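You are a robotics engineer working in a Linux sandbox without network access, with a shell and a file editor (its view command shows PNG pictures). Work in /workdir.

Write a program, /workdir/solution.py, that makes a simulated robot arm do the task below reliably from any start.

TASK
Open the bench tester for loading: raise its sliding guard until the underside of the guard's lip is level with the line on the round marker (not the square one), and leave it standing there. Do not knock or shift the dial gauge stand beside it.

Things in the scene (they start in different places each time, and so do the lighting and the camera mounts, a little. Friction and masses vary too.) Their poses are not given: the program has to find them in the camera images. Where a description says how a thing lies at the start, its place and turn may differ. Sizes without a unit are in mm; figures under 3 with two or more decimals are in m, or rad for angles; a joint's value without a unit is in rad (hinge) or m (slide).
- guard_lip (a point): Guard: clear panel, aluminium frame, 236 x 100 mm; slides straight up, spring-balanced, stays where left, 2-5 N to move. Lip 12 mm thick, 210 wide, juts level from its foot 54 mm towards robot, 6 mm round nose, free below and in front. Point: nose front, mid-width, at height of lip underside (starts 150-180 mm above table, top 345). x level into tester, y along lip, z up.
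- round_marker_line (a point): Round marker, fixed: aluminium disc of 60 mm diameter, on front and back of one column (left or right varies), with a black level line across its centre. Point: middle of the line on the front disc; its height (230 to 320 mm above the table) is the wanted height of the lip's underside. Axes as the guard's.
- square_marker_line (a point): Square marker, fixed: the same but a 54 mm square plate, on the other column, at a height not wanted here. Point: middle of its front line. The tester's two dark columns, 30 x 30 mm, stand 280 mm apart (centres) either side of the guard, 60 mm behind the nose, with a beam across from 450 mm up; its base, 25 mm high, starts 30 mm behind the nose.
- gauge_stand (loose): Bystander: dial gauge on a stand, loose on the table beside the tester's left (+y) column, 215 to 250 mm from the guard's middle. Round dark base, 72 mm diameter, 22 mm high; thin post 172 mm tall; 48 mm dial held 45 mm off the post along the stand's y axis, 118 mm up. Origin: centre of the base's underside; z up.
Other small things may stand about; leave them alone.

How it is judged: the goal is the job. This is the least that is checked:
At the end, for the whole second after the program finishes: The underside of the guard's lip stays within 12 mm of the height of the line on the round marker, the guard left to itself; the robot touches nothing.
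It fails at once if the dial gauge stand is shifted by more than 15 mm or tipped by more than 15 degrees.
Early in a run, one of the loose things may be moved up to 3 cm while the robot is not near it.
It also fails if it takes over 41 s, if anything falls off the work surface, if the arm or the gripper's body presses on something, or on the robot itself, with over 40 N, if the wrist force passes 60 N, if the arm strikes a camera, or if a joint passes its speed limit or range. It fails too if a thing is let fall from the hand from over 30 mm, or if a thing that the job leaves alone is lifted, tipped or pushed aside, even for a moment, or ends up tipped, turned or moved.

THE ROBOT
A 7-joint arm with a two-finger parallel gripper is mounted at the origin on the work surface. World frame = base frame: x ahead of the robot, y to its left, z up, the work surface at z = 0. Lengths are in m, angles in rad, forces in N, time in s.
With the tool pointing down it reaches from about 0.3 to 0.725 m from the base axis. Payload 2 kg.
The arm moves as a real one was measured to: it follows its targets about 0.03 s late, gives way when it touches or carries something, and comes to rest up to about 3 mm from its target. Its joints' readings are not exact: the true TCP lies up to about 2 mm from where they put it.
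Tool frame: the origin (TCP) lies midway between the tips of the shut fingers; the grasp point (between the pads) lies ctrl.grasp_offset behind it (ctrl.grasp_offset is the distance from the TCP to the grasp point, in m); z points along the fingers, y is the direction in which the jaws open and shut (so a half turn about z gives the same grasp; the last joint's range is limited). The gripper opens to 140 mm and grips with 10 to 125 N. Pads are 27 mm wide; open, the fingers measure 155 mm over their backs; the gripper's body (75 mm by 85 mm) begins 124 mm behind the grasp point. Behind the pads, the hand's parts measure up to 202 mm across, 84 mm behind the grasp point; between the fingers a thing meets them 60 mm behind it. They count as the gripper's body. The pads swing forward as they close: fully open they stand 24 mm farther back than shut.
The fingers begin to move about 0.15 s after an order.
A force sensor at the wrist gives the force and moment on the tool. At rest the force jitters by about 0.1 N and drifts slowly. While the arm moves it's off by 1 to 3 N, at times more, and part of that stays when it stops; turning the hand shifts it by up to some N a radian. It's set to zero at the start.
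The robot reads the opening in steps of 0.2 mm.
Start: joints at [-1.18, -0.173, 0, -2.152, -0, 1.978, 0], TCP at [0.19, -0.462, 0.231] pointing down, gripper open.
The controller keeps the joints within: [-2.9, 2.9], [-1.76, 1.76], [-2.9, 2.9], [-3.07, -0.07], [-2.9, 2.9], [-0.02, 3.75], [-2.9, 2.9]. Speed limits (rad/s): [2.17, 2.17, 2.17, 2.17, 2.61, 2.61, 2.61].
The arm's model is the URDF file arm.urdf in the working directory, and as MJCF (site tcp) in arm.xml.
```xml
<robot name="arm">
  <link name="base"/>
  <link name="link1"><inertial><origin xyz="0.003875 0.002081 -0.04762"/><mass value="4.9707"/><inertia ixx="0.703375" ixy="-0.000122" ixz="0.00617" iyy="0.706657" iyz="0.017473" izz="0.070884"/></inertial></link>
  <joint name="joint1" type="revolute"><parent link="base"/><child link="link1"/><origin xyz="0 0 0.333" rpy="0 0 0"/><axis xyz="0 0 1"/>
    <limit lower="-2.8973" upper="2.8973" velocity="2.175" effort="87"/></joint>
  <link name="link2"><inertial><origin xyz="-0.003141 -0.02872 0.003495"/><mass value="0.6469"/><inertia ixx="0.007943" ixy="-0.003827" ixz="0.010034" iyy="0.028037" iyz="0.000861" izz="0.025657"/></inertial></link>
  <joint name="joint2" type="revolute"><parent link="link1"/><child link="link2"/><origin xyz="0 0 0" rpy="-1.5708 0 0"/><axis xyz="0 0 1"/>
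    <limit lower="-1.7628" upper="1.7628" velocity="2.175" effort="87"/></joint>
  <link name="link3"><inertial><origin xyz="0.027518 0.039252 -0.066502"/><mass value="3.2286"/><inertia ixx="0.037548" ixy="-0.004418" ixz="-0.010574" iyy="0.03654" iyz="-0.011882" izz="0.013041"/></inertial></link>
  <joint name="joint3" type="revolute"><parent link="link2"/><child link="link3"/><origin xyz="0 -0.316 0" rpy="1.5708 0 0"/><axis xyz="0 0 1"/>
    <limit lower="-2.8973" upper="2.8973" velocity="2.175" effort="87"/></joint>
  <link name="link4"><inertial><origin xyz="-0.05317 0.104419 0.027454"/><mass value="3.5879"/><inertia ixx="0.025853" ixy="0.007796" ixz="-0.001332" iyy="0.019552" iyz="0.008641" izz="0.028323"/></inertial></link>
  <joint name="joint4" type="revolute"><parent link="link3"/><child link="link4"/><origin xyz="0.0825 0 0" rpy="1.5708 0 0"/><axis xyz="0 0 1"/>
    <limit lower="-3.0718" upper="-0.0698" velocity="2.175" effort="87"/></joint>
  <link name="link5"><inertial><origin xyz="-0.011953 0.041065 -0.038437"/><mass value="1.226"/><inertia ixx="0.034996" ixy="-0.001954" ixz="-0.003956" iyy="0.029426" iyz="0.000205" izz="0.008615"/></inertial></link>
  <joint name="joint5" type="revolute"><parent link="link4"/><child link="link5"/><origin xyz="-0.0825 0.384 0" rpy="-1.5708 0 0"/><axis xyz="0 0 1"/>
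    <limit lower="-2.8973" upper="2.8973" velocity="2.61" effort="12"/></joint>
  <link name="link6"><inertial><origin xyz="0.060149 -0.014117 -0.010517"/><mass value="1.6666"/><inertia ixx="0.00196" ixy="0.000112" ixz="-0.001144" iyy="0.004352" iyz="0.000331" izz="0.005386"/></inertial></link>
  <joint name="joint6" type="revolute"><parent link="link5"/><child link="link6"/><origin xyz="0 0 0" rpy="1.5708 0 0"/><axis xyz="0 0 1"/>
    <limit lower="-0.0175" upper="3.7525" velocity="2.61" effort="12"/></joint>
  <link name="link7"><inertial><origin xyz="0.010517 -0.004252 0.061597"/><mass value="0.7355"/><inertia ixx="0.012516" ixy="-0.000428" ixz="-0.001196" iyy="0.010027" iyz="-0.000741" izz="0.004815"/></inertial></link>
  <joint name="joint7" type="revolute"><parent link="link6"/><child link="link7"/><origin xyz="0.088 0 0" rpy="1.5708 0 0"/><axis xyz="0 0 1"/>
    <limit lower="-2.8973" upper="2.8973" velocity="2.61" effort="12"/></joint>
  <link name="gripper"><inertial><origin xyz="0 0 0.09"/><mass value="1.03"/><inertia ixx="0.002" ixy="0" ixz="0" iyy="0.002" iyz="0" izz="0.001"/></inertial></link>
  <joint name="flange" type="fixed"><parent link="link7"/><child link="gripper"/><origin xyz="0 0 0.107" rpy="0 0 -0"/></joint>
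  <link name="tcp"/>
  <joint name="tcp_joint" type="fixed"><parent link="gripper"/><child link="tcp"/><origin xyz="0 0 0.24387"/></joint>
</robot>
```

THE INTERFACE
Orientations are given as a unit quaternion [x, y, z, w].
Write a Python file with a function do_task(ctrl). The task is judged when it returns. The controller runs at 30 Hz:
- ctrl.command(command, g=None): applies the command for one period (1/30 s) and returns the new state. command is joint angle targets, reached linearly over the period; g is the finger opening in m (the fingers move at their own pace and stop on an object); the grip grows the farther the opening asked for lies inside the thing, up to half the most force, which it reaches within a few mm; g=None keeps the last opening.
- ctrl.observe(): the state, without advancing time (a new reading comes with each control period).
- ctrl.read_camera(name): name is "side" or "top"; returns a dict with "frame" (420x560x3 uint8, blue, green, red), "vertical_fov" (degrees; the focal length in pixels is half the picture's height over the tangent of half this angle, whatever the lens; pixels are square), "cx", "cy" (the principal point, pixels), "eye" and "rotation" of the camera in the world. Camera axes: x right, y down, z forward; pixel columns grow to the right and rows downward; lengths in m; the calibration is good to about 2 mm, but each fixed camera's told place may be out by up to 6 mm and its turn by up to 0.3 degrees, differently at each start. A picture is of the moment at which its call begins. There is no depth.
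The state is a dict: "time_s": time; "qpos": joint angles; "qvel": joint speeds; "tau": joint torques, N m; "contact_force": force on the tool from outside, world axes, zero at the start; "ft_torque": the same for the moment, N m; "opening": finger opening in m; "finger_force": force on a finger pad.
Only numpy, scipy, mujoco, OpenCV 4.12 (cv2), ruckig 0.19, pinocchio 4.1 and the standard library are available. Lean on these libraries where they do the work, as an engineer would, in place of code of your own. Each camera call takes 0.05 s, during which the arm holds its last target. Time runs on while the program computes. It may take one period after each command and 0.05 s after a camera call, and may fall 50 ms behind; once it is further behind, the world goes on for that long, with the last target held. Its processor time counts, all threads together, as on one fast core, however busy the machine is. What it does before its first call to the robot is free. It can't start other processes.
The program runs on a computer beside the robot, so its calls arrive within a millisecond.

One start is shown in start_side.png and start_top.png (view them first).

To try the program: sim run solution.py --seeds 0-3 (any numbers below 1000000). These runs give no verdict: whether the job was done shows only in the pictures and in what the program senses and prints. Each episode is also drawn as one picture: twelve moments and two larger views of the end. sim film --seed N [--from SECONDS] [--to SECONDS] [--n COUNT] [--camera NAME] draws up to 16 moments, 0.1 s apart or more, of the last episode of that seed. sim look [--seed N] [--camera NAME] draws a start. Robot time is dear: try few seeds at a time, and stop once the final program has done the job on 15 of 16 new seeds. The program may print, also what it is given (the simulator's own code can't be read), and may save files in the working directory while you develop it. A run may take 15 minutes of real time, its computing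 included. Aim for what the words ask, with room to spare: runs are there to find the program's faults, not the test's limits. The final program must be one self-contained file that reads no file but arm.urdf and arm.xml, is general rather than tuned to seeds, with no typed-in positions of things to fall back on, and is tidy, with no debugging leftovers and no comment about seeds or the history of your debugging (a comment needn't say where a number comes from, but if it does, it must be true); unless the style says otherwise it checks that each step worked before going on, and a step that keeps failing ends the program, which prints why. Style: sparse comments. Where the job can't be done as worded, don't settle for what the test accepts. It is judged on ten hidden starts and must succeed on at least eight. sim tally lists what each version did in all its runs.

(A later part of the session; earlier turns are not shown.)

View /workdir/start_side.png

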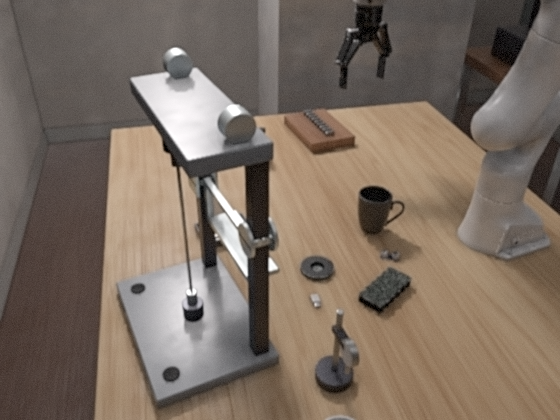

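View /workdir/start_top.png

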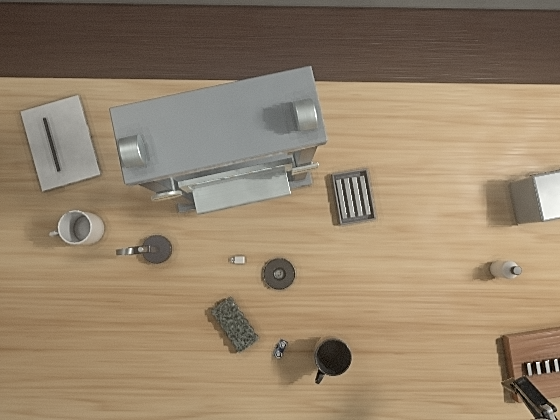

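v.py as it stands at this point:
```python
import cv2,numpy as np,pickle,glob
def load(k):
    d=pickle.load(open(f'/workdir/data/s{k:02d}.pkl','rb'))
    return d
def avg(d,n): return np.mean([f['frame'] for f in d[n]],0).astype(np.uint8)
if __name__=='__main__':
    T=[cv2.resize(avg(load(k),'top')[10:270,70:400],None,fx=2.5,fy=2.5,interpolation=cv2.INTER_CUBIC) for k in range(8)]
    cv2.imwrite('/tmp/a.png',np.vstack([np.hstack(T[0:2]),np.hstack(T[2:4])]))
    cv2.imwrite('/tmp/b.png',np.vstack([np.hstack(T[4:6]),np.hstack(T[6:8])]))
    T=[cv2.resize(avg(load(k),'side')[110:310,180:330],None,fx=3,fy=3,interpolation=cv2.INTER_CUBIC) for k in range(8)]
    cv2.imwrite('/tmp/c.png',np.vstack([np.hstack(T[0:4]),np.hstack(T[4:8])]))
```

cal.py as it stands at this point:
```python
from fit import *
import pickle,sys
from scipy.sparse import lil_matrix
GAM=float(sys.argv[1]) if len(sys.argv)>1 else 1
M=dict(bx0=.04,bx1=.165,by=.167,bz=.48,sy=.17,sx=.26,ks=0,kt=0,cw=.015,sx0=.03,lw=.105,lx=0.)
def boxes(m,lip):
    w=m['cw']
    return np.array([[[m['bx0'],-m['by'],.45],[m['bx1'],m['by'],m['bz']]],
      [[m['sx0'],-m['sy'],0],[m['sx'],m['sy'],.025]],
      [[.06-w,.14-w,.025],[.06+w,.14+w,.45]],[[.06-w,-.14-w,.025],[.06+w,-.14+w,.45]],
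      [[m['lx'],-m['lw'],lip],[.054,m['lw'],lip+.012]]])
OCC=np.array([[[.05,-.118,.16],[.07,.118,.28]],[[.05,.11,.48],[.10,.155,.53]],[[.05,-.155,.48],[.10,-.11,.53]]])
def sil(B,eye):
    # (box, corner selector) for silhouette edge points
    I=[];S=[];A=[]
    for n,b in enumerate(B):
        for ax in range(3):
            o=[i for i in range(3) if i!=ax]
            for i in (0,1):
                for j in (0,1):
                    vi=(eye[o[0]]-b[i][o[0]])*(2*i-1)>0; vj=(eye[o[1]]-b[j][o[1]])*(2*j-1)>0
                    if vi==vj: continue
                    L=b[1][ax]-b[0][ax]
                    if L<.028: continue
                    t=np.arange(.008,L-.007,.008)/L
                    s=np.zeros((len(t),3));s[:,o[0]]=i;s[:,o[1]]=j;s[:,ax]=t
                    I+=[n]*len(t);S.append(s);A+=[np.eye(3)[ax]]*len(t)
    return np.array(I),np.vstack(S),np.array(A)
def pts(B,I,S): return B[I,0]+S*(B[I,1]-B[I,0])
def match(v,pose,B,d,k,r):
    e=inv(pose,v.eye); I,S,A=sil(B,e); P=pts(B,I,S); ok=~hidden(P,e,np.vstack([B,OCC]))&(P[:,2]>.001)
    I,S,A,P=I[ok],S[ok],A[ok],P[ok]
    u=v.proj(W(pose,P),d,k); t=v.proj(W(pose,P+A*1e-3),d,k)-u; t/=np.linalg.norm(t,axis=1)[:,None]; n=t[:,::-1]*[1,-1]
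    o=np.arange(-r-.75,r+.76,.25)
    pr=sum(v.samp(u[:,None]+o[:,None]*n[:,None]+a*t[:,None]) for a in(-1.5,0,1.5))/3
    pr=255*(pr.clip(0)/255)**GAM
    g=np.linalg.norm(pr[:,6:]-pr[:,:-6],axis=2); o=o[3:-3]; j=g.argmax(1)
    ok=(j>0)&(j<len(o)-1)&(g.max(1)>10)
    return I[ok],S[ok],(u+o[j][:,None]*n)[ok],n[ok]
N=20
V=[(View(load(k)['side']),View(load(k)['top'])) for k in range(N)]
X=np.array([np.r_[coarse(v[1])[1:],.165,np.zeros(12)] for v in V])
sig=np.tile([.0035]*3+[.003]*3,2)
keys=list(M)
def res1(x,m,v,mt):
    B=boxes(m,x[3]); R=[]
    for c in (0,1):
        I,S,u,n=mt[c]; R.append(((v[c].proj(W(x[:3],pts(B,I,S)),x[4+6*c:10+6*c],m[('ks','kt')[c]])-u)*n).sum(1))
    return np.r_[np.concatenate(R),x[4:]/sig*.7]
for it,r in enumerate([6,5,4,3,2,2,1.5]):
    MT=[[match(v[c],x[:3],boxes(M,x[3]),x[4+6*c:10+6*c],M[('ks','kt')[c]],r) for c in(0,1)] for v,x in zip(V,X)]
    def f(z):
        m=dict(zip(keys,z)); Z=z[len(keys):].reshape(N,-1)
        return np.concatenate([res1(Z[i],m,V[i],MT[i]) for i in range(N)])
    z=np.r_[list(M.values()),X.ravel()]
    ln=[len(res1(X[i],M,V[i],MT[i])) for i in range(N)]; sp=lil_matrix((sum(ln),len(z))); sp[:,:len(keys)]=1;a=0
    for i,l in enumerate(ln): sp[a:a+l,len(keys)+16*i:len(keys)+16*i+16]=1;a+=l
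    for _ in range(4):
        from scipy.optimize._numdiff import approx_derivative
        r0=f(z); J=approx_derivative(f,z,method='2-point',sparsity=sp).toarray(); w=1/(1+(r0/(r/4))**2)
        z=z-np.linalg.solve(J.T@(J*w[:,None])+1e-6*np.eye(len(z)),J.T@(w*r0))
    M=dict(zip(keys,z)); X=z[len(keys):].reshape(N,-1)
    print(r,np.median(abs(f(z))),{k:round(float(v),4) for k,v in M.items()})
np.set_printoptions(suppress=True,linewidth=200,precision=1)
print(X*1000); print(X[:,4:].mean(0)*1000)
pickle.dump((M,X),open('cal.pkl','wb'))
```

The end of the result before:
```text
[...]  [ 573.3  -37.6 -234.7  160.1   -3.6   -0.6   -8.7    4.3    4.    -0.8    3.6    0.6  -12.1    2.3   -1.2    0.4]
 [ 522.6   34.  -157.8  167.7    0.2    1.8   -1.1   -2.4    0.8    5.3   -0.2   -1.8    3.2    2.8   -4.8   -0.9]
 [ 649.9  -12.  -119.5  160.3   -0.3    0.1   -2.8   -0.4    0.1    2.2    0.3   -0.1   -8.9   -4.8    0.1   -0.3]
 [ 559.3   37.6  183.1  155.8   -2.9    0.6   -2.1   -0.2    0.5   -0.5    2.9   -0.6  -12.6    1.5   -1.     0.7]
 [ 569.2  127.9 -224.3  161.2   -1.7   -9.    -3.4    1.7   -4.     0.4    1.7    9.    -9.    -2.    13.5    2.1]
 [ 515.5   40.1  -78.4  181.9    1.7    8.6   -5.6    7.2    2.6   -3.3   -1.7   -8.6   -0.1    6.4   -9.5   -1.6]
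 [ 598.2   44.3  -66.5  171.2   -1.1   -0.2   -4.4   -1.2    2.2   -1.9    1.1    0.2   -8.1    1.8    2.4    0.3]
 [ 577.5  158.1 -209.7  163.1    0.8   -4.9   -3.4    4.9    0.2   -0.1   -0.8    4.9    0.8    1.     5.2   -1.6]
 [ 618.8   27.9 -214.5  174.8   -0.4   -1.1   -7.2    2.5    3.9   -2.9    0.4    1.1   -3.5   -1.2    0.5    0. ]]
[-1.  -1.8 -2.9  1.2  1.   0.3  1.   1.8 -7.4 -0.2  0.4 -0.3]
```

```bash
cd /workdir; python3 - <<'E'
s=open('cal.py').read()
s=s.replace("M=dict(bx0=.04,bx1=.165,by=.167,bz=.48,sy=.17,sx=.26,ks=0,kt=0,cw=.015,sx0=.03,lw=.105,lx=0.)","M=dict(bx0=.045,bx1=.175,by=.17,bz=.48,sy=.17,sx=.27,ks=0,kt=0,cw=.015,sx0=.03,lw=.105,lx=0.,r0=.003,r1=.003,r2=.002,r4=.003)")
s=s.replace("def pts(B,I,S): return B[I,0]+S*(B[I,1]-B[I,0])",'''def pts(B,I,S,m=None,e=None):
    P=B[I,0]+S*(B[I,1]-B[I,0])
    if m is None: return P
    r=np.array([m['r0'],m['r1'],m['r2'],m['r2'],m['r4']])[I][:,None]
    out=(S==1)*1.-(S==0); A=1-abs(out); n=np.cross(A,e-P); n/=np.linalg.norm(n,axis=1)[:,None]; n*=np.sign((n*out).sum(1))[:,None]
    return P+r*(n-out)''')
s=s.replace("pts(B,I,S)),x[4","pts(B,I,S,m,inv(x[:3],v[c].eye))),x[4").replace("    u=v.proj(W(pose,P),d,k); t","    P=pts(B,I,S,M,e);u=v.proj(W(pose,P),d,k); t").replace("coarse(v[1])","coarse(v[1],.34,.13,.48,.045)").replace("[6,5,4,3,2,2,1.5]","[5,4,3,2,2,1.5,1.5]")
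s+='''
O=[]
for k in (0,1,2,15):
    x=X[k];B=boxes(M,x[3])
    O.append(np.hstack([draw(V[k][0],x[:3],B,x[4:10],M['ks'])[100:1150,350:950],draw(V[k][1],x[:3],B,x[10:],M['kt'])[:1050,400:1300]]))
cv2.imwrite('/tmp/a.png',np.vstack(O[:2]));cv2.imwrite('/tmp/b.png',np.vstack(O[2:]))
'''
open('cal.py','w').write(s)
E
python3 cal.py 2.2
```

View /tmp/a.png

```text
5 0.40554882272165066 {'bx0': 0.0454, 'bx1': 0.1738, 'by': 0.1691, 'bz': 0.4795, 'sy': 0.171, 'sx': 0.2701, 'ks': 0.0009, 'kt': -0.0089, 'cw': 0.0147, 'sx0': 0.0303, 'lw': 0.1047, 'lx': 0.0015, 'r0': 0.0022, 'r1': 0.006, 'r2': 0.0005, 'r4': 0.0074}
4 0.3466833494655322 {'bx0': 0.0453, 'bx1': 0.1737, 'by': 0.169, 'bz': 0.4793, 'sy': 0.171, 'sx': 0.27, 'ks': -0.0006, 'kt': -0.0007, 'cw': 0.0145, 'sx0': 0.0301, 'lw': 0.1048, 'lx': 0.0014, 'r0': 0.0021, 'r1': 0.0056, 'r2': 0.0002, 'r4': 0.0099}
3 0.28994213266166174 {'bx0': 0.0453, 'bx1': 0.1737, 'by': 0.169, 'bz': 0.4793, 'sy': 0.1709, 'sx': 0.2698, 'ks': -0.0085, 'kt': 0.0017, 'cw': 0.0144, 'sx0': 0.0301, 'lw': 0.1049, 'lx': 0.0015, 'r0': 0.0016, 'r1': 0.0056, 'r2': -0.0001, 'r4': 0.0109}
2 0.25083594346417615 {'bx0': 0.0451, 'bx1': 0.1739, 'by': 0.1693, 'bz': 0.4794, 'sy': 0.1706, 'sx': 0.2697, 'ks': -0.0155, 'kt': 0.0004, 'cw': 0.0143, 'sx0': 0.03, 'lw': 0.105, 'lx': 0.0017, 'r0': 0.002, 'r1': 0.0056, 'r2': -0.0004, 'r4': 0.011}
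2 0.25102542479049395 {'bx0': 0.045, 'bx1': 0.174, 'by': 0.1694, 'bz': 0.4794, 'sy': 0.1704, 'sx': 0.2696, 'ks': -0.0159, 'kt': -0.0005, 'cw': 0.0143, 'sx0': 0.03, 'lw': 0.1049, 'lx': 0.0018, 'r0': 0.0023, 'r1': 0.0054, 'r2': -0.0006, 'r4': 0.011}
1.5 0.2384113891329252 {'bx0': 0.045, 'bx1': 0.1741, 'by': 0.1695, 'bz': 0.4797, 'sy': 0.1702, 'sx': 0.2695, 'ks': -0.0209, 'kt': -0.0025, 'cw': 0.0143, 'sx0': 0.03, 'lw': 0.105, 'lx': 0.0019, 'r0': 0.0025, 'r1': 0.005, 'r2': -0.0007, 'r4': 0.011}
1.5 0.24632987547153687 {'bx0': 0.045, 'bx1': 0.1741, 'by': 0.1695, 'bz': 0.4796, 'sy': 0.1699, 'sx': 0.2695, 'ks': -0.0217, 'kt': -0.0047, 'cw': 0.0142, 'sx0': 0.0301, 'lw': 0.105, 'lx': 0.0019, 'r0': 0.0025, 'r1': 0.0049, 'r2': -0.0008, 'r4': 0.011}
[[ 621.3   50.7 -242.2  184.4    2.3    0.5    3.2    1.2   -0.2    4.5   -2.5   -0.5   -1.9   -0.7    2.7   -2.7]
 [ 616.4    4.3  221.5  173.9   -1.    -0.7    1.2   -1.8   -0.7    2.9    1.     0.7    1.4    2.7    7.5    0.6]
 [ 527.4   51.3 -201.8  166.9    2.3  -10.4   -0.1    2.1    4.2   -1.2   -2.2    0.3   -5.6    3.     6.    -2. ]
 [ 479.2  -20.7   38.9  171.1   -0.4   -0.4    1.2   -6.2   -0.3   -0.2    8.2    8.    -4.8   -9.7   -1.2    5.3]
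 [ 578.5   61.8 -214.8  169.5    0.3    3.1    3.1    1.6    1.9    6.4   -0.3   -2.7    7.9    2.5   -1.9   -1.4]
 [ 618.4    9.1 -106.8  161.1   -0.5    0.2   -0.5    1.3    1.5    0.4    0.5   -0.2    2.    -1.5    0.4   -3.9]
 [ 569.5  -48.3  -60.6  158.8   -0.4   -0.8   -1.5   -0.6   -0.5   -6.6    0.4    0.8    0.1    1.1   -5.6    2.5]
 [ 622.2   44.1 -133.4  168.3   -0.3   -4.7   -2.8   -1.1    0.9    0.2   10.2    3.3    0.1   -6.7    0.2   -0.6]
 [ 622.3   41.4  142.   167.2    0.5   -1.5   -1.9   -4.2   -0.3    1.1   -0.5    1.5   -3.    -0.8    0.    -3.2]
 [ 612.6  -31.6  139.9  174.3    0.     0.5    5.     2.6    0.2    5.4   -0.    -0.5   -1.    -4.1    0.2   -7.1]
 [ 565.7 -114.9 -175.   168.2    0.4   -1.4    1.3    0.4   -0.4    1.3   -0.4    1.5   -1.9    0.8   -3.9   -4.3]
 [ 574.7  -37.3 -172.9  161.5   -0.4    1.3   -4.    -0.1    2.6  -19.     0.4   -1.3   -5.     1.8   -3.8  -60.2]
 [ 529.9   33.3 -153.7  171.8    7.4   11.4    2.2   -0.7   -0.5    2.9   -0.6   -0.3   10.6    8.    -2.6   -8.6]
 [ 650.9  -12.7 -119.5  155.6    0.1    0.3   -0.8   -2.1   -0.3    2.    -0.1   -0.3   -1.5   -4.7    0.3   -0.3]
 [ 559.6   36.   183.   160.5   -1.8    1.7    0.3   -1.4    0.6   -0.3    1.8   -1.7   -5.1    2.1   -0.2    0.6]
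 [ 570.6  124.2 -225.5  166.1   -1.1  -11.6    0.    -0.5   -5.1    0.2    1.1    0.3   -2.4   -0.9    9.     2.5]
 [ 518.    44.3  -82.4  176.3   14.3   19.2   -0.5    7.1    9.9   -1.3   -0.2   -0.2    9.1    6.5   -4.4    0.1]
 [ 597.7   41.3  -66.4  166.2   -0.2    2.5   -2.5   -1.     2.9   -0.8    0.2   -2.7   -1.1    1.2    2.4    0.1]
 [ 577.1  158.5 -210.   156.2    0.8   -0.7   -0.2    4.     0.     0.3   -0.8    0.7    7.6   -0.5    2.1   -2. ]
 [ 619.8   26.1 -213.7  170.1   -0.6    0.    -3.8    0.8    2.9   -4.2    0.6   -0.     2.9   -1.3    1.     0.1]]
[ 1.1  0.4 -0.1  0.1  1.  -0.3  0.8  0.3  0.4 -0.1  0.4 -4.2]
```

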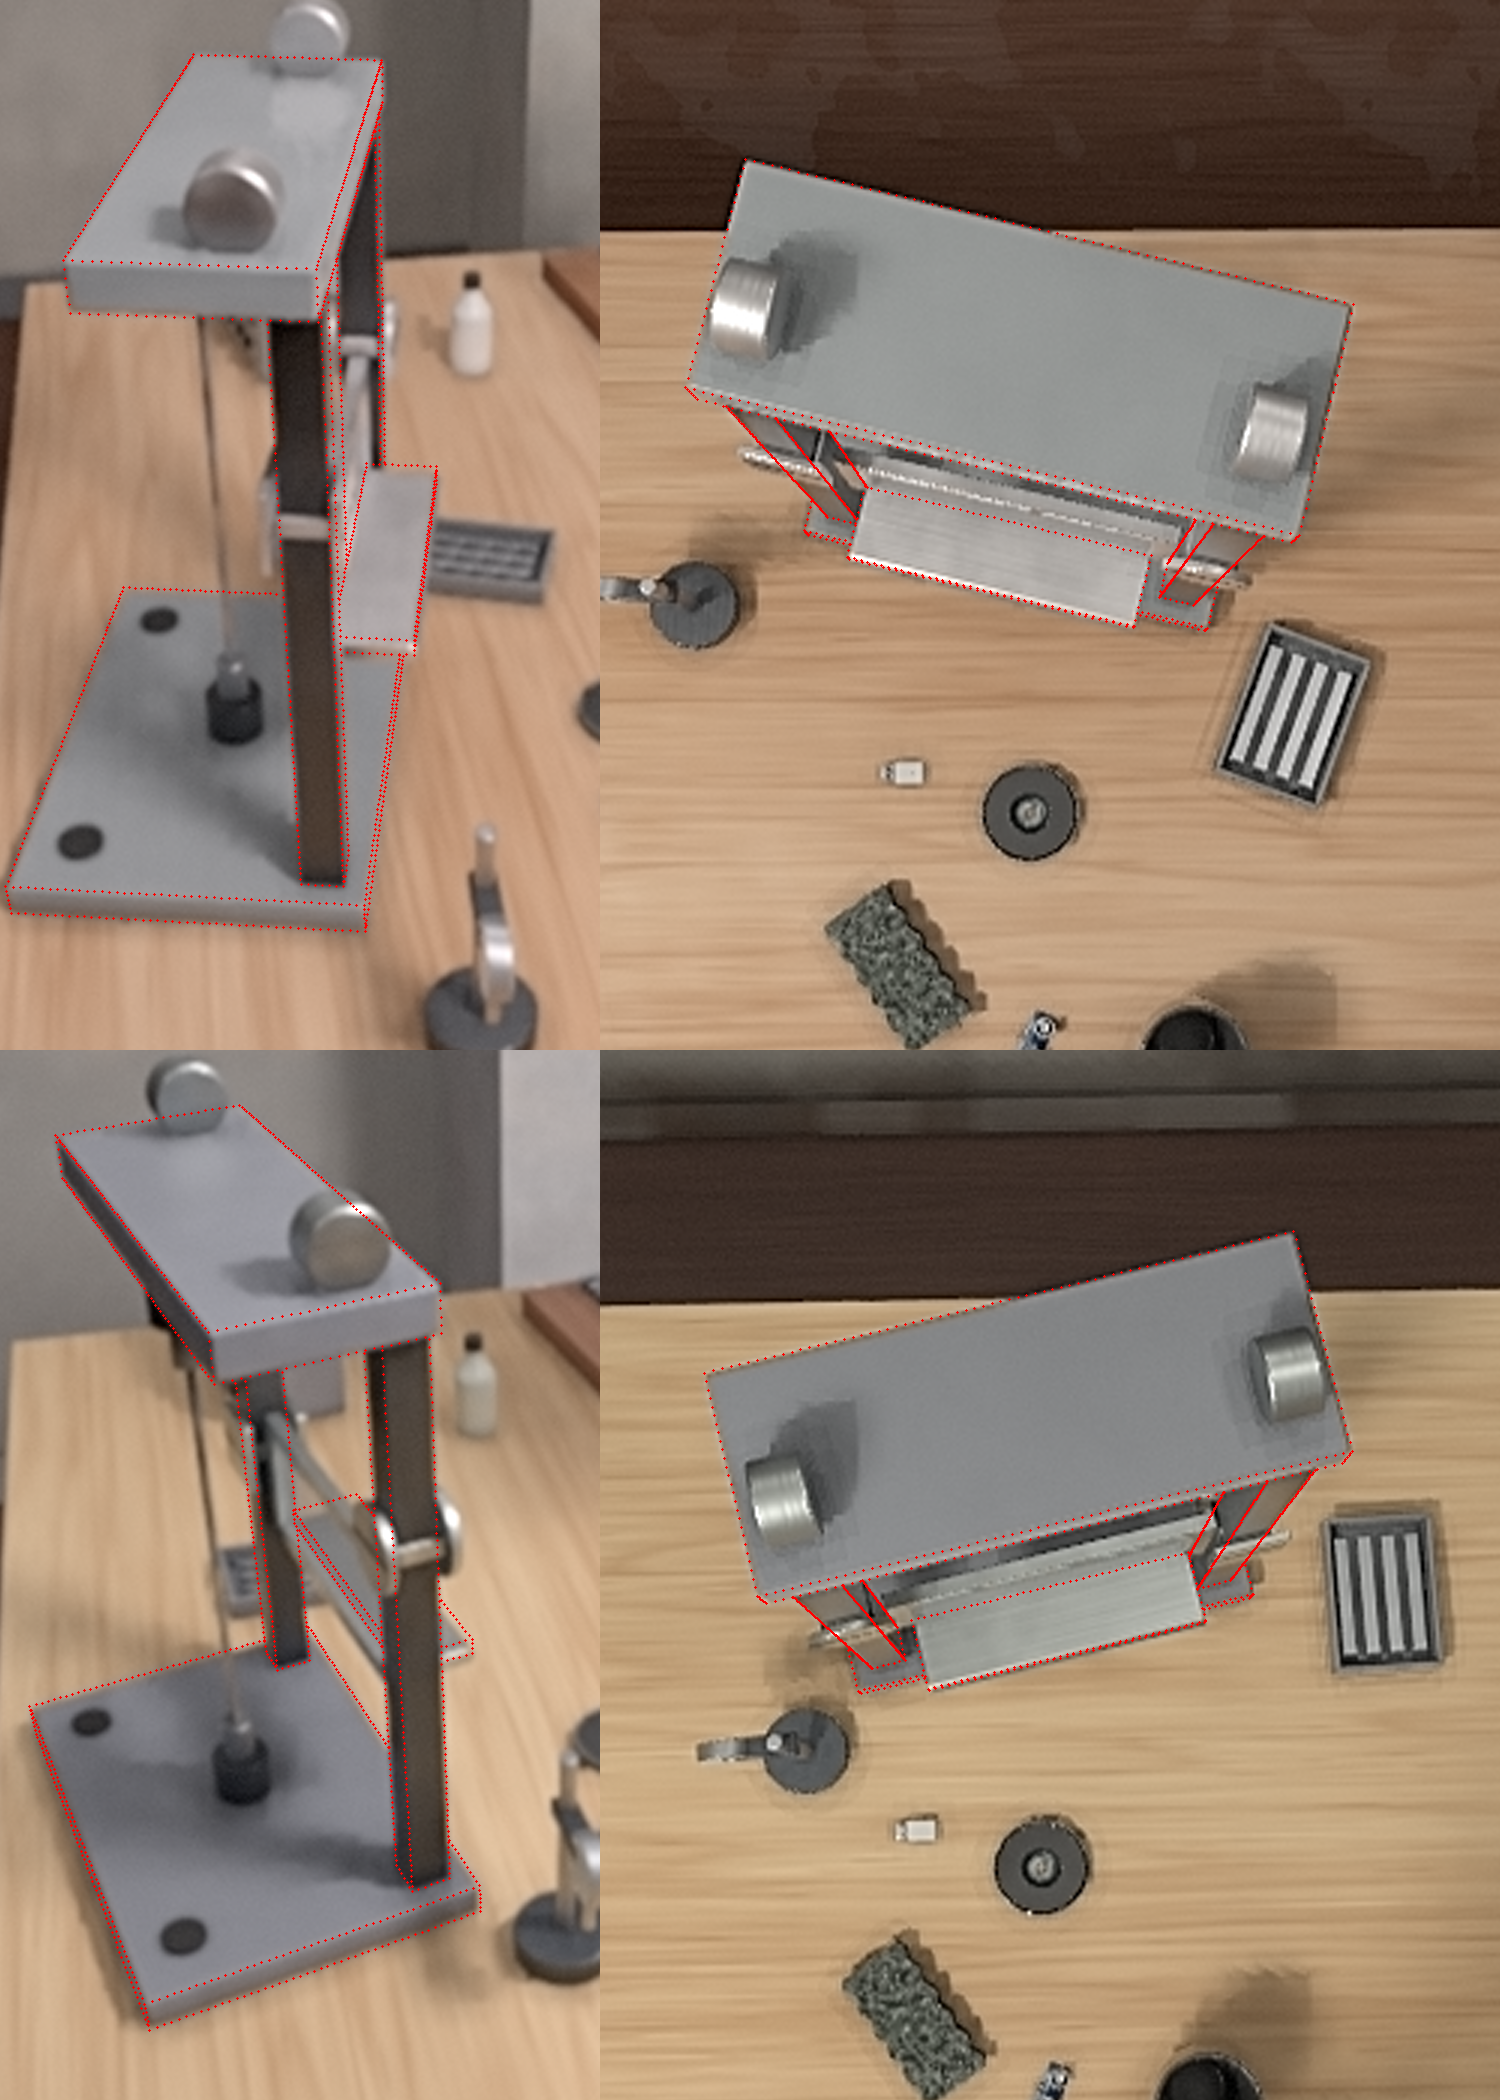

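```bash
cd /workdir; cat > per.py <<'E'
import cv2
import numpy as np
from scipy.optimize import least_squares
from scipy.spatial.transform import Rotation

def box(x0, x1, y0, y1, z0, z1):
    return np.array([[x0, y0, z0], [x1, y1, z1]])

BEAM = box(0.045, 0.175, -0.17, 0.17, 0.45, 0.48)
BASE = box(0.03, 0.27, -0.17, 0.17, 0.0, 0.025)
COLUMNS = [box(0.045, 0.075, y - 0.015, y + 0.015, 0.025, 0.45) for y in (0.14, -0.14)]
DRUMS = [box(0.05, 0.10, y - 0.022, y + 0.022, 0.48, 0.53) for y in (0.14, -0.14)]
FRAME = [BEAM, BASE] + COLUMNS

def to_world(pose, points):
    return np.asarray(points) @ Rotation.from_euler("z", pose[2]).as_matrix().T + [pose[0], pose[1], 0]

def to_tester(pose, points):
    return (np.asarray(points) - [pose[0], pose[1], 0]) @ Rotation.from_euler("z", pose[2]).as_matrix()

class View:
    def __init__(self, shots):
        shot = shots[0]
        self.image = np.mean([s["frame"] for s in shots], axis=0, dtype=np.float32)
        self.focal = self.image.shape[0] / 2 / np.tan(np.radians(shot["vertical_fov"]) / 2)
        self.centre = np.array([shot["cx"], shot["cy"]])
        self.told_eye = np.array(shot["eye"])
        self.told_axes = Rotation.from_quat(shot["rotation"]).as_matrix()
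        self.place(np.zeros(3), np.zeros(6))

    def place(self, pose, error):
        turn = Rotation.from_euler("z", -pose[2]).as_matrix()
        self.eye = turn @ (self.told_eye + error[:3] - [pose[0], pose[1], 0])
        self.axes = turn @ self.told_axes @ Rotation.from_rotvec(error[3:]).as_matrix()

    def project(self, points):
        p = (points - self.eye) @ self.axes
        return self.centre + self.focal * p[..., :2] / p[..., 2:]

    def sample(self, pixels):
        return cv2.remap(self.image, pixels.astype(np.float32), None, cv2.INTER_CUBIC, borderMode=cv2.BORDER_REPLICATE)

    def sees(self, points, boxes):
        boxes = np.array(boxes)[:, :, None]
        ray = self.eye - points
        a, b = (boxes[:, 0] + 1e-4 - points) / ray, (boxes[:, 1] - 1e-4 - points) / ray
        enter, leave = np.minimum(a, b).max(-1), np.maximum(a, b).min(-1)
        return ~((enter < leave) & (leave > 0)).any(0)

    def outline(self, solid, step=0.008):
        points, tangents = [], []
        for axis in range(3):
            u, v = (axis + 1) % 3, (axis + 2) % 3
            for i, j in np.ndindex(2, 2):
                faces_u = (self.eye[u] > solid[i, u]) == i
                faces_v = (self.eye[v] > solid[j, v]) == j
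                along = np.arange(solid[0, axis] + step, solid[1, axis] - step / 2, step)
                if faces_u != faces_v:
                    edge = np.zeros((len(along), 3))
                    edge[:, axis], edge[:, u], edge[:, v] = along, solid[i, u], solid[j, v]
                    points.append(edge)
                    tangents.append(np.tile(np.eye(3)[axis], (len(along), 1)))
        return np.vstack(points), np.vstack(tangents)

    def normals(self, points, tangents):
        pixels = self.project(points)
        along = self.project(points + 1e-3 * tangents) - pixels
        along /= np.linalg.norm(along, axis=-1, keepdims=True)
        return pixels, along[..., ::-1] * [1, -1]

    def match(self, points, tangents, reach):
        pixels, normal = self.normals(points, tangents)
        offsets = np.arange(-reach - 0.75, reach + 0.8, 0.25)
        lines = pixels[:, None] + offsets[:, None] * normal[:, None]
        along = normal[:, None, ::-1] * [1.5, -1.5]
        profile = sum(self.sample(lines + k * along) for k in (-1, 0, 1)) / 3
        profile = 255 * (profile.clip(0) / 255) ** GAM
        step = np.linalg.norm(profile[:, 6:] - profile[:, :-6], axis=2)
        best = step.argmax(1)
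        good = (best > 0) & (best < step.shape[1] - 1) & (step.max(1) > 8)
        return points[good], (pixels + offsets[best + 3, None] * normal)[good], normal[good]
GAM=1.8

def find_beam(top):
    cell = 0.003
    grid = np.stack(np.meshgrid(np.arange(-0.3, 0.3, cell), np.arange(-0.42, 0.42, cell), [BEAM[1, 2]], indexing="ij"), -1)[:, :, 0]
    deep, wide = np.round((BEAM[1] - BEAM[0])[:2] / cell).astype(int)
    found = []
    for yaw in np.radians(np.arange(-30, 31, 1.5)):
        window = (0.7, 0, yaw)
        plan = cv2.GaussianBlur(top.sample(top.project(to_world(window, grid))), (0, 0), 1)
        gx, gy = (np.minimum(np.linalg.norm(np.gradient(plan, axis=i), axis=2), 8) for i in (0, 1))
        gx, gy = cv2.blur(gx, (wide, 1), anchor=(0, 0)), cv2.blur(gy, (1, deep), anchor=(0, 0))
        score = gx[:-deep, :-wide] + gx[deep:, :-wide] + gy[:-deep, :-wide] + gy[:-deep, wide:]
        corner = np.unravel_index(score.argmax(), score.shape)
        found.append((score.max(), *to_world(window, grid[corner] - BEAM[0])[:2], yaw))
    return np.array(max(found)[1:])

def fit_tester(views):
    spread = np.tile([0.003] * 6, 2)
    x = np.r_[find_beam(views[1]), np.zeros(12)]
    blockers = FRAME + DRUMS + [box(0, 0.066, -0.118, 0.118, 0.15, 0.28)]

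    def place(x):
        for view, error in zip(views, x[3:].reshape(2, 6)):
            view.place(x[:3], error)

    def misfit(x):
        place(x)
        gaps = [((view.project(p) - seen) * normal).sum(1) for view, (p, seen, normal) in zip(views, matches)]
        return np.concatenate(gaps)

    for reach in (8, 6, 4, 3, 2, 1.5):
        place(x)
        matches = []
        for view in views:
            points, tangents = map(np.vstack, zip(*(view.outline(shr(s)) for s in FRAME)))
            keep = view.sees(points, [shr(b) for b in blockers]) & (points[:, 2] > 0.01)
            matches.append(view.match(points[keep], tangents[keep], reach))
        scale = reach / 4
        def residual(x):
            r = misfit(x) / scale
            return np.r_[np.sign(r) * np.sqrt(np.log1p(r * r)), x[3:] / spread]
        x = least_squares(residual, x, x_scale=0.003, max_nfev=6).x
    gaps = misfit(x)
    return x, np.sum(abs(gaps) < 0.75),len(gaps)
def shr(b): return b+np.array([[.0007],[-.0007]])
E
cat > t1.py <<'E'
from per import *
from v import load
import time,pickle
np.set_printoptions(suppress=True,linewidth=200,precision=1)
O=[];Xs=[]
for k in range(20):
    d=load(k);V=[View(d['side']),View(d['top'])];t=time.process_time();x,a,b=fit_tester(V);print(k,x*1000,a,b,round(time.process_time()-t,2));Xs.append(V)
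    zs=np.arange(.38,.17,-.0005)
    row=[]
    for y in (.155,-.125):
        G=np.stack(np.meshgrid(np.arange(.10,.02,-.0005),[y],zs,indexing='ij'),-1)[:,0].transpose(1,0,2)
        row.append(V[0].sample(V[0].project(G)))
    O.append(np.hstack(row+[np.zeros((len(zs),10,3))]))
pickle.dump(Xs,open('views.pkl','wb'))
cv2.imwrite('/tmp/a.png',np.vstack([np.hstack(O[i:i+5]) for i in range(0,20,5)]))
E
OMP_NUM_THREADS=1 python3 t1.py
```

View /tmp/a.png

```text
0 [ 621.3   48.6 -242.7    1.9    3.     3.1    4.1   -1.5    3.9   -1.9   -3.    -0.6   -1.     2.4   -2. ] 404 482 0.58
1 [616.4   3.2 221.3  -0.3   2.   -0.5   2.1  -1.    0.5   0.3  -2.    3.3   3.6   6.    0.9] 466 507 0.56
2 [ 524.9   54.7 -201.7    0.3   -2.1   -0.5    5.4    3.5   -3.4   -0.3    2.1   -4.5   -1.4    4.5   -2.2] 395 468 0.56
3 [474.2 -26.9  37.6  -3.3  -1.8   0.   -2.6   0.6  -1.2   3.3   1.8  -3.8  -9.5  -0.8   3. ] 378 420 0.58
4 [ 577.5   59.  -214.2   -1.2    4.     3.     3.9    0.5    4.6    1.2   -4.    10.7   -0.1   -1.3   -0.6] 434 499 0.58
5 [ 618.3    7.9 -108.4    1.4    1.3   -2.     4.3    2.5   -1.2   -1.4   -1.3    3.5    0.7    0.4   -2.5] 451 507 0.59
6 [567.7 -52.4 -62.1  -0.6  -3.1  -3.7   2.4   0.4  -7.    0.6   3.1  -2.2  -0.5   1.4   3.1] 409 494 0.55
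7 [ 617.4   41.5 -135.5   -3.2   -1.    -2.2    2.     1.6    1.7    3.2    1.     1.6   -4.2    0.7    0.4] 464 510 0.57
8 [620.5  39.5 140.5   0.8  -0.2  -3.8  -0.4   0.8   0.9  -0.8   0.2  -1.2  -2.2   0.6  -2. ] 434 476 0.57
9 [611.7 -34.2 138.8   1.6   2.2   3.    6.8   1.7   4.3  -1.6  -2.2  -0.5  -2.8   0.7  -4.6] 437 487 0.59
10 [ 564.4 -116.5 -176.8    1.4   -0.3   -0.2    3.2    0.8    0.5   -1.3    0.3   -0.3    1.    -3.5   -2.1] 445 531 0.54
11 [ 574.5  -42.8 -234.1   -1.9    2.6   -5.5    5.6    3.3   -1.2    1.9   -2.6   -3.3    4.5    0.4    0.5] 417 491 0.58
12 [ 522.9   27.3 -156.6    2.4    4.6    1.2    0.4    0.8    3.6   -2.4   -4.6   12.7    2.8   -0.9   -3.7] 386 477 0.59
13 [ 650.9  -16.4 -119.4    0.7    3.8   -0.8    1.5   -0.6    2.3   -0.7   -3.8    0.2   -3.9    0.5   -0.6] 461 497 0.6
14 [557.5  34.4 181.7  -1.6   3.5  -1.1   2.    2.   -0.5   1.6  -3.5  -3.5   0.3  -0.3   0.9] 412 442 0.59
15 [ 571.   129.8 -226.7    1.    -3.5   -0.7    2.    -4.1   -0.4   -1.     3.5   -1.9    2.3    7.     1.3] 414 493 0.57
16 [514.1  31.9 -76.9   2.7   6.   -2.    6.9   3.3  -3.3  -2.7  -6.    7.    6.3   1.8  -2.2] 416 509 0.6
17 [597.3  38.2 -66.6  -0.2   4.4  -3.3   2.5   2.3  -1.6   0.2  -4.4  -0.3   1.3   3.8   0. ] 430 500 0.59
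18 [ 576.4  156.4 -209.7    1.6    0.8   -1.     7.2    0.7   -0.8   -1.6   -0.8    8.1    0.2    2.4   -1.7] 396 503 0.6
19 [ 621.    22.5 -214.1    0.4    1.4   -3.8    3.4    1.7   -3.8   -0.4   -1.4    4.8    1.3    3.1    0.6] 431 507 0.58
[ WARN:0@12.757] global loadsave.cpp:1063 imwrite_ Unsupported depth image for selected encoder is fallbacked to CV_8U.
```

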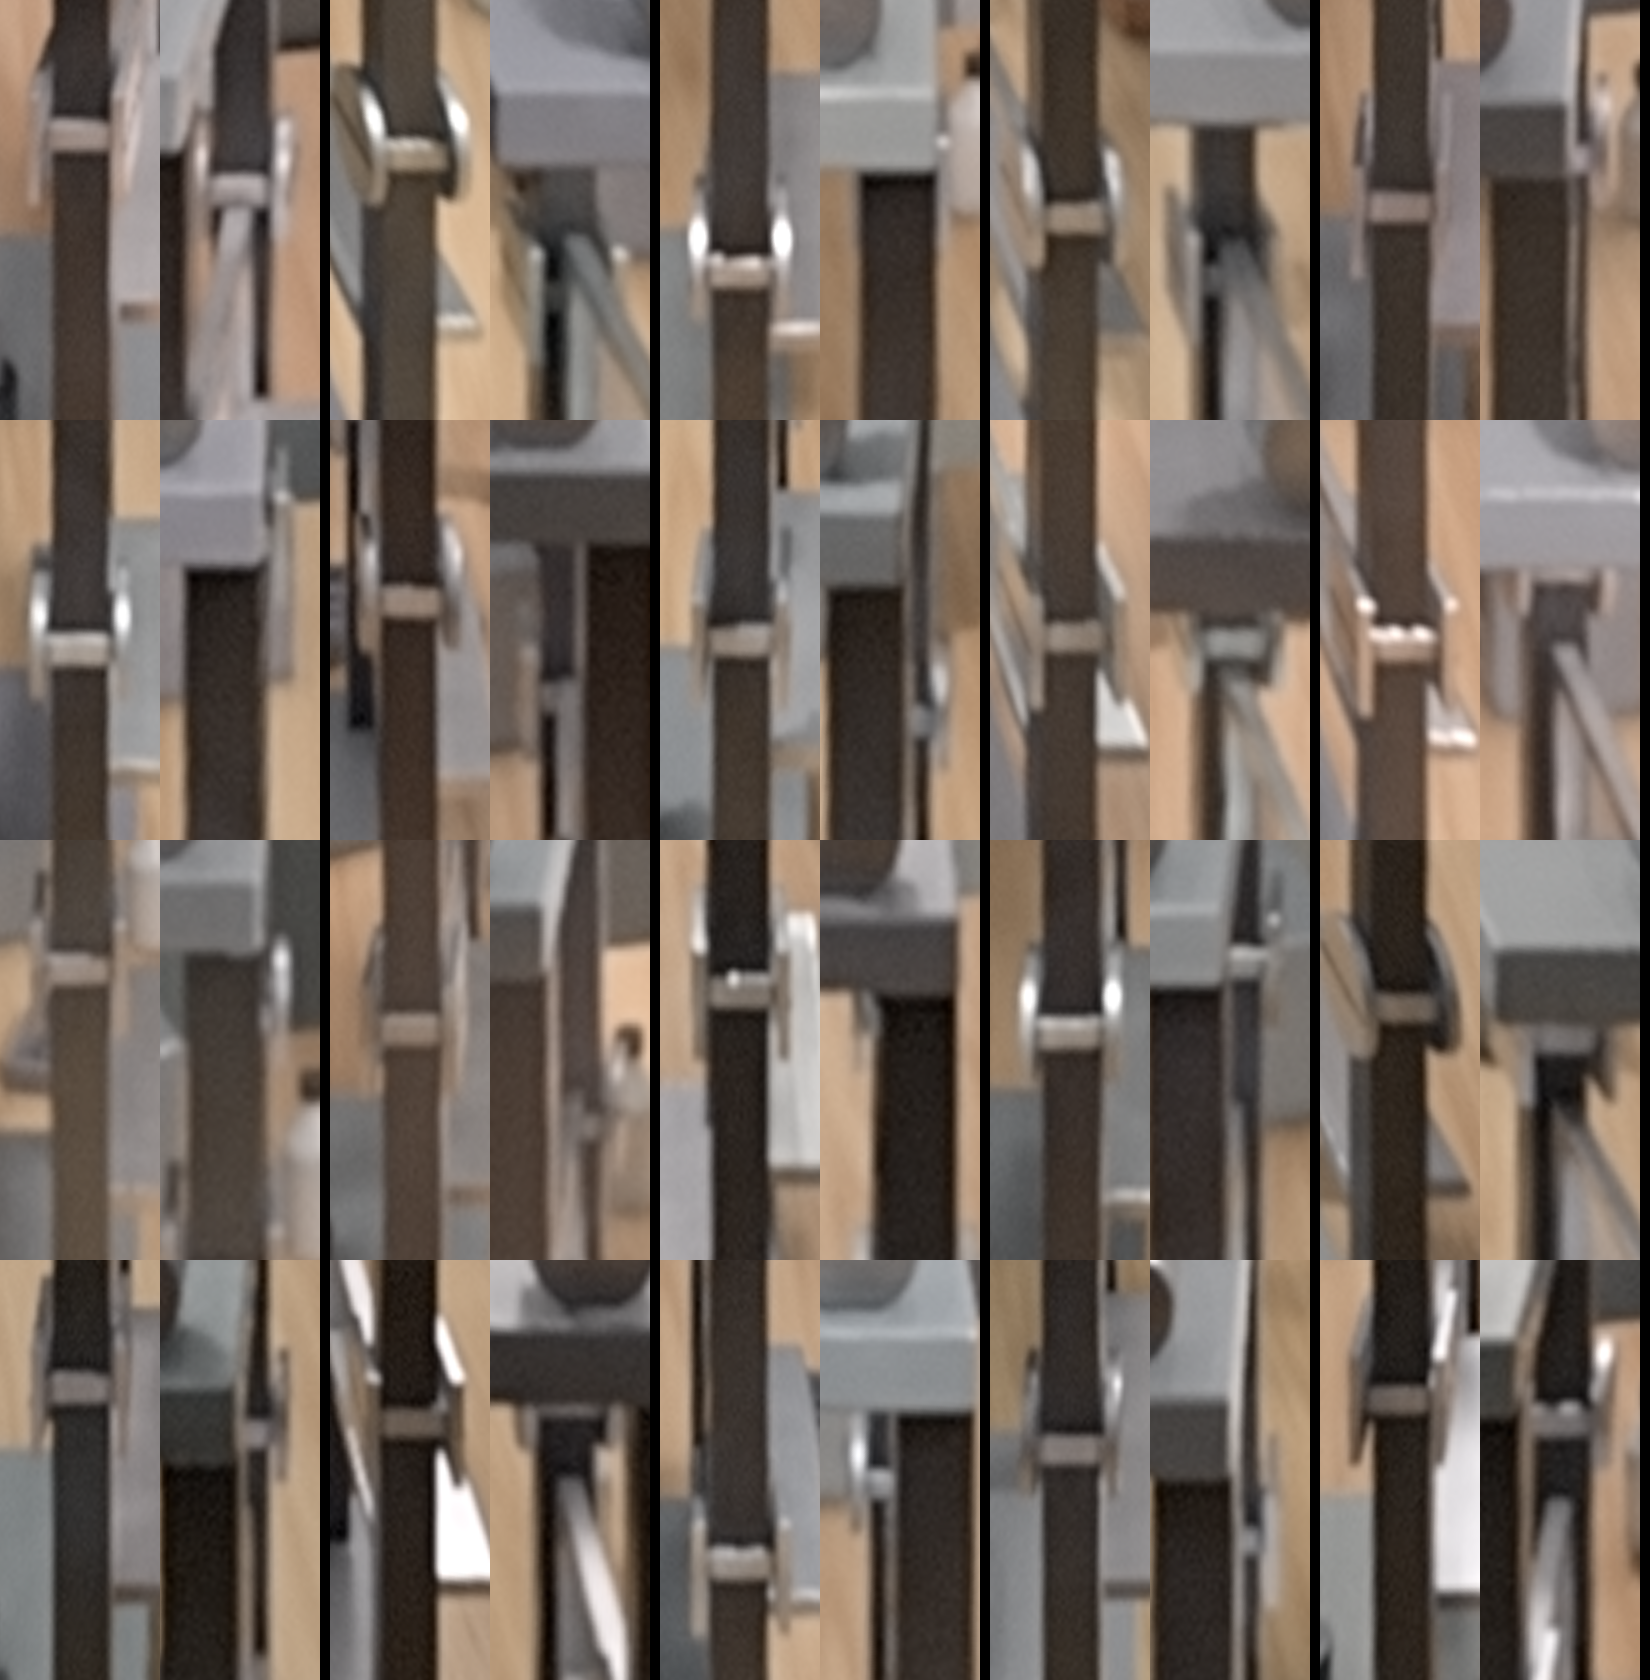

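```bash
cd /workdir; cat > t2.py <<'E'
from per import *
import pickle
from scipy.ndimage import gaussian_filter1d as gf
Vs=pickle.load(open('views.pkl','rb'))
def band(v):
    zs=np.arange(.20,.35,.0005)
    G=np.stack(np.meshgrid(np.linspace(.052,.068,9),[.157],zs,indexing='ij'),-1)[:,0]
    p=np.log(v.sample(v.project(G)).mean((0,2))+10)
    r=gf(p,8)-gf(p,24); return zs[r.argmax()],r.max()
if __name__=='__main__':
  O=[]
  for k,(s,t) in enumerate(Vs):
    h,c=band(s);print(k,round(h,4),round(c,2))
    row=[]
    for y in (.14,-.14):
        G=np.stack(np.meshgrid(np.arange(.07,.01,-.0004),y+np.arange(.06,-.06,-.0004),[h if y>0 else .275],indexing='ij'),-1)[:,:,0]
        row.append(t.sample(t.project(G)))
    I=np.hstack(row).clip(0,255).astype(np.uint8);cv2.putText(I,str(k),(0,20),0,.7,(0,0,255),2);O.append(np.pad(I,((4,4),(6,6),(0,0))))
  O.append(O[-1]*0)
  cv2.imwrite('/tmp/a.png',np.vstack([np.hstack(O[i:i+3]) for i in range(0,21,3)]))
E
python3 t2.py
```

View /tmp/a.png

```text
0 0.3145 0.44
1 0.306 0.38
2 0.247 0.48
3 0.2725 0.4
4 0.278 0.37
5 0.268 0.45
6 0.2905 0.47
7 0.2715 0.43
8 0.273 0.35
9 0.2725 0.42
10 0.317 0.3
11 0.288 0.28
12 0.309 0.51
13 0.287 0.48
14 0.2975 0.46
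15 0.318 0.45
16 0.3 0.48
17 0.2315 0.45
18 0.287 0.43
19 0.312 0.49
```

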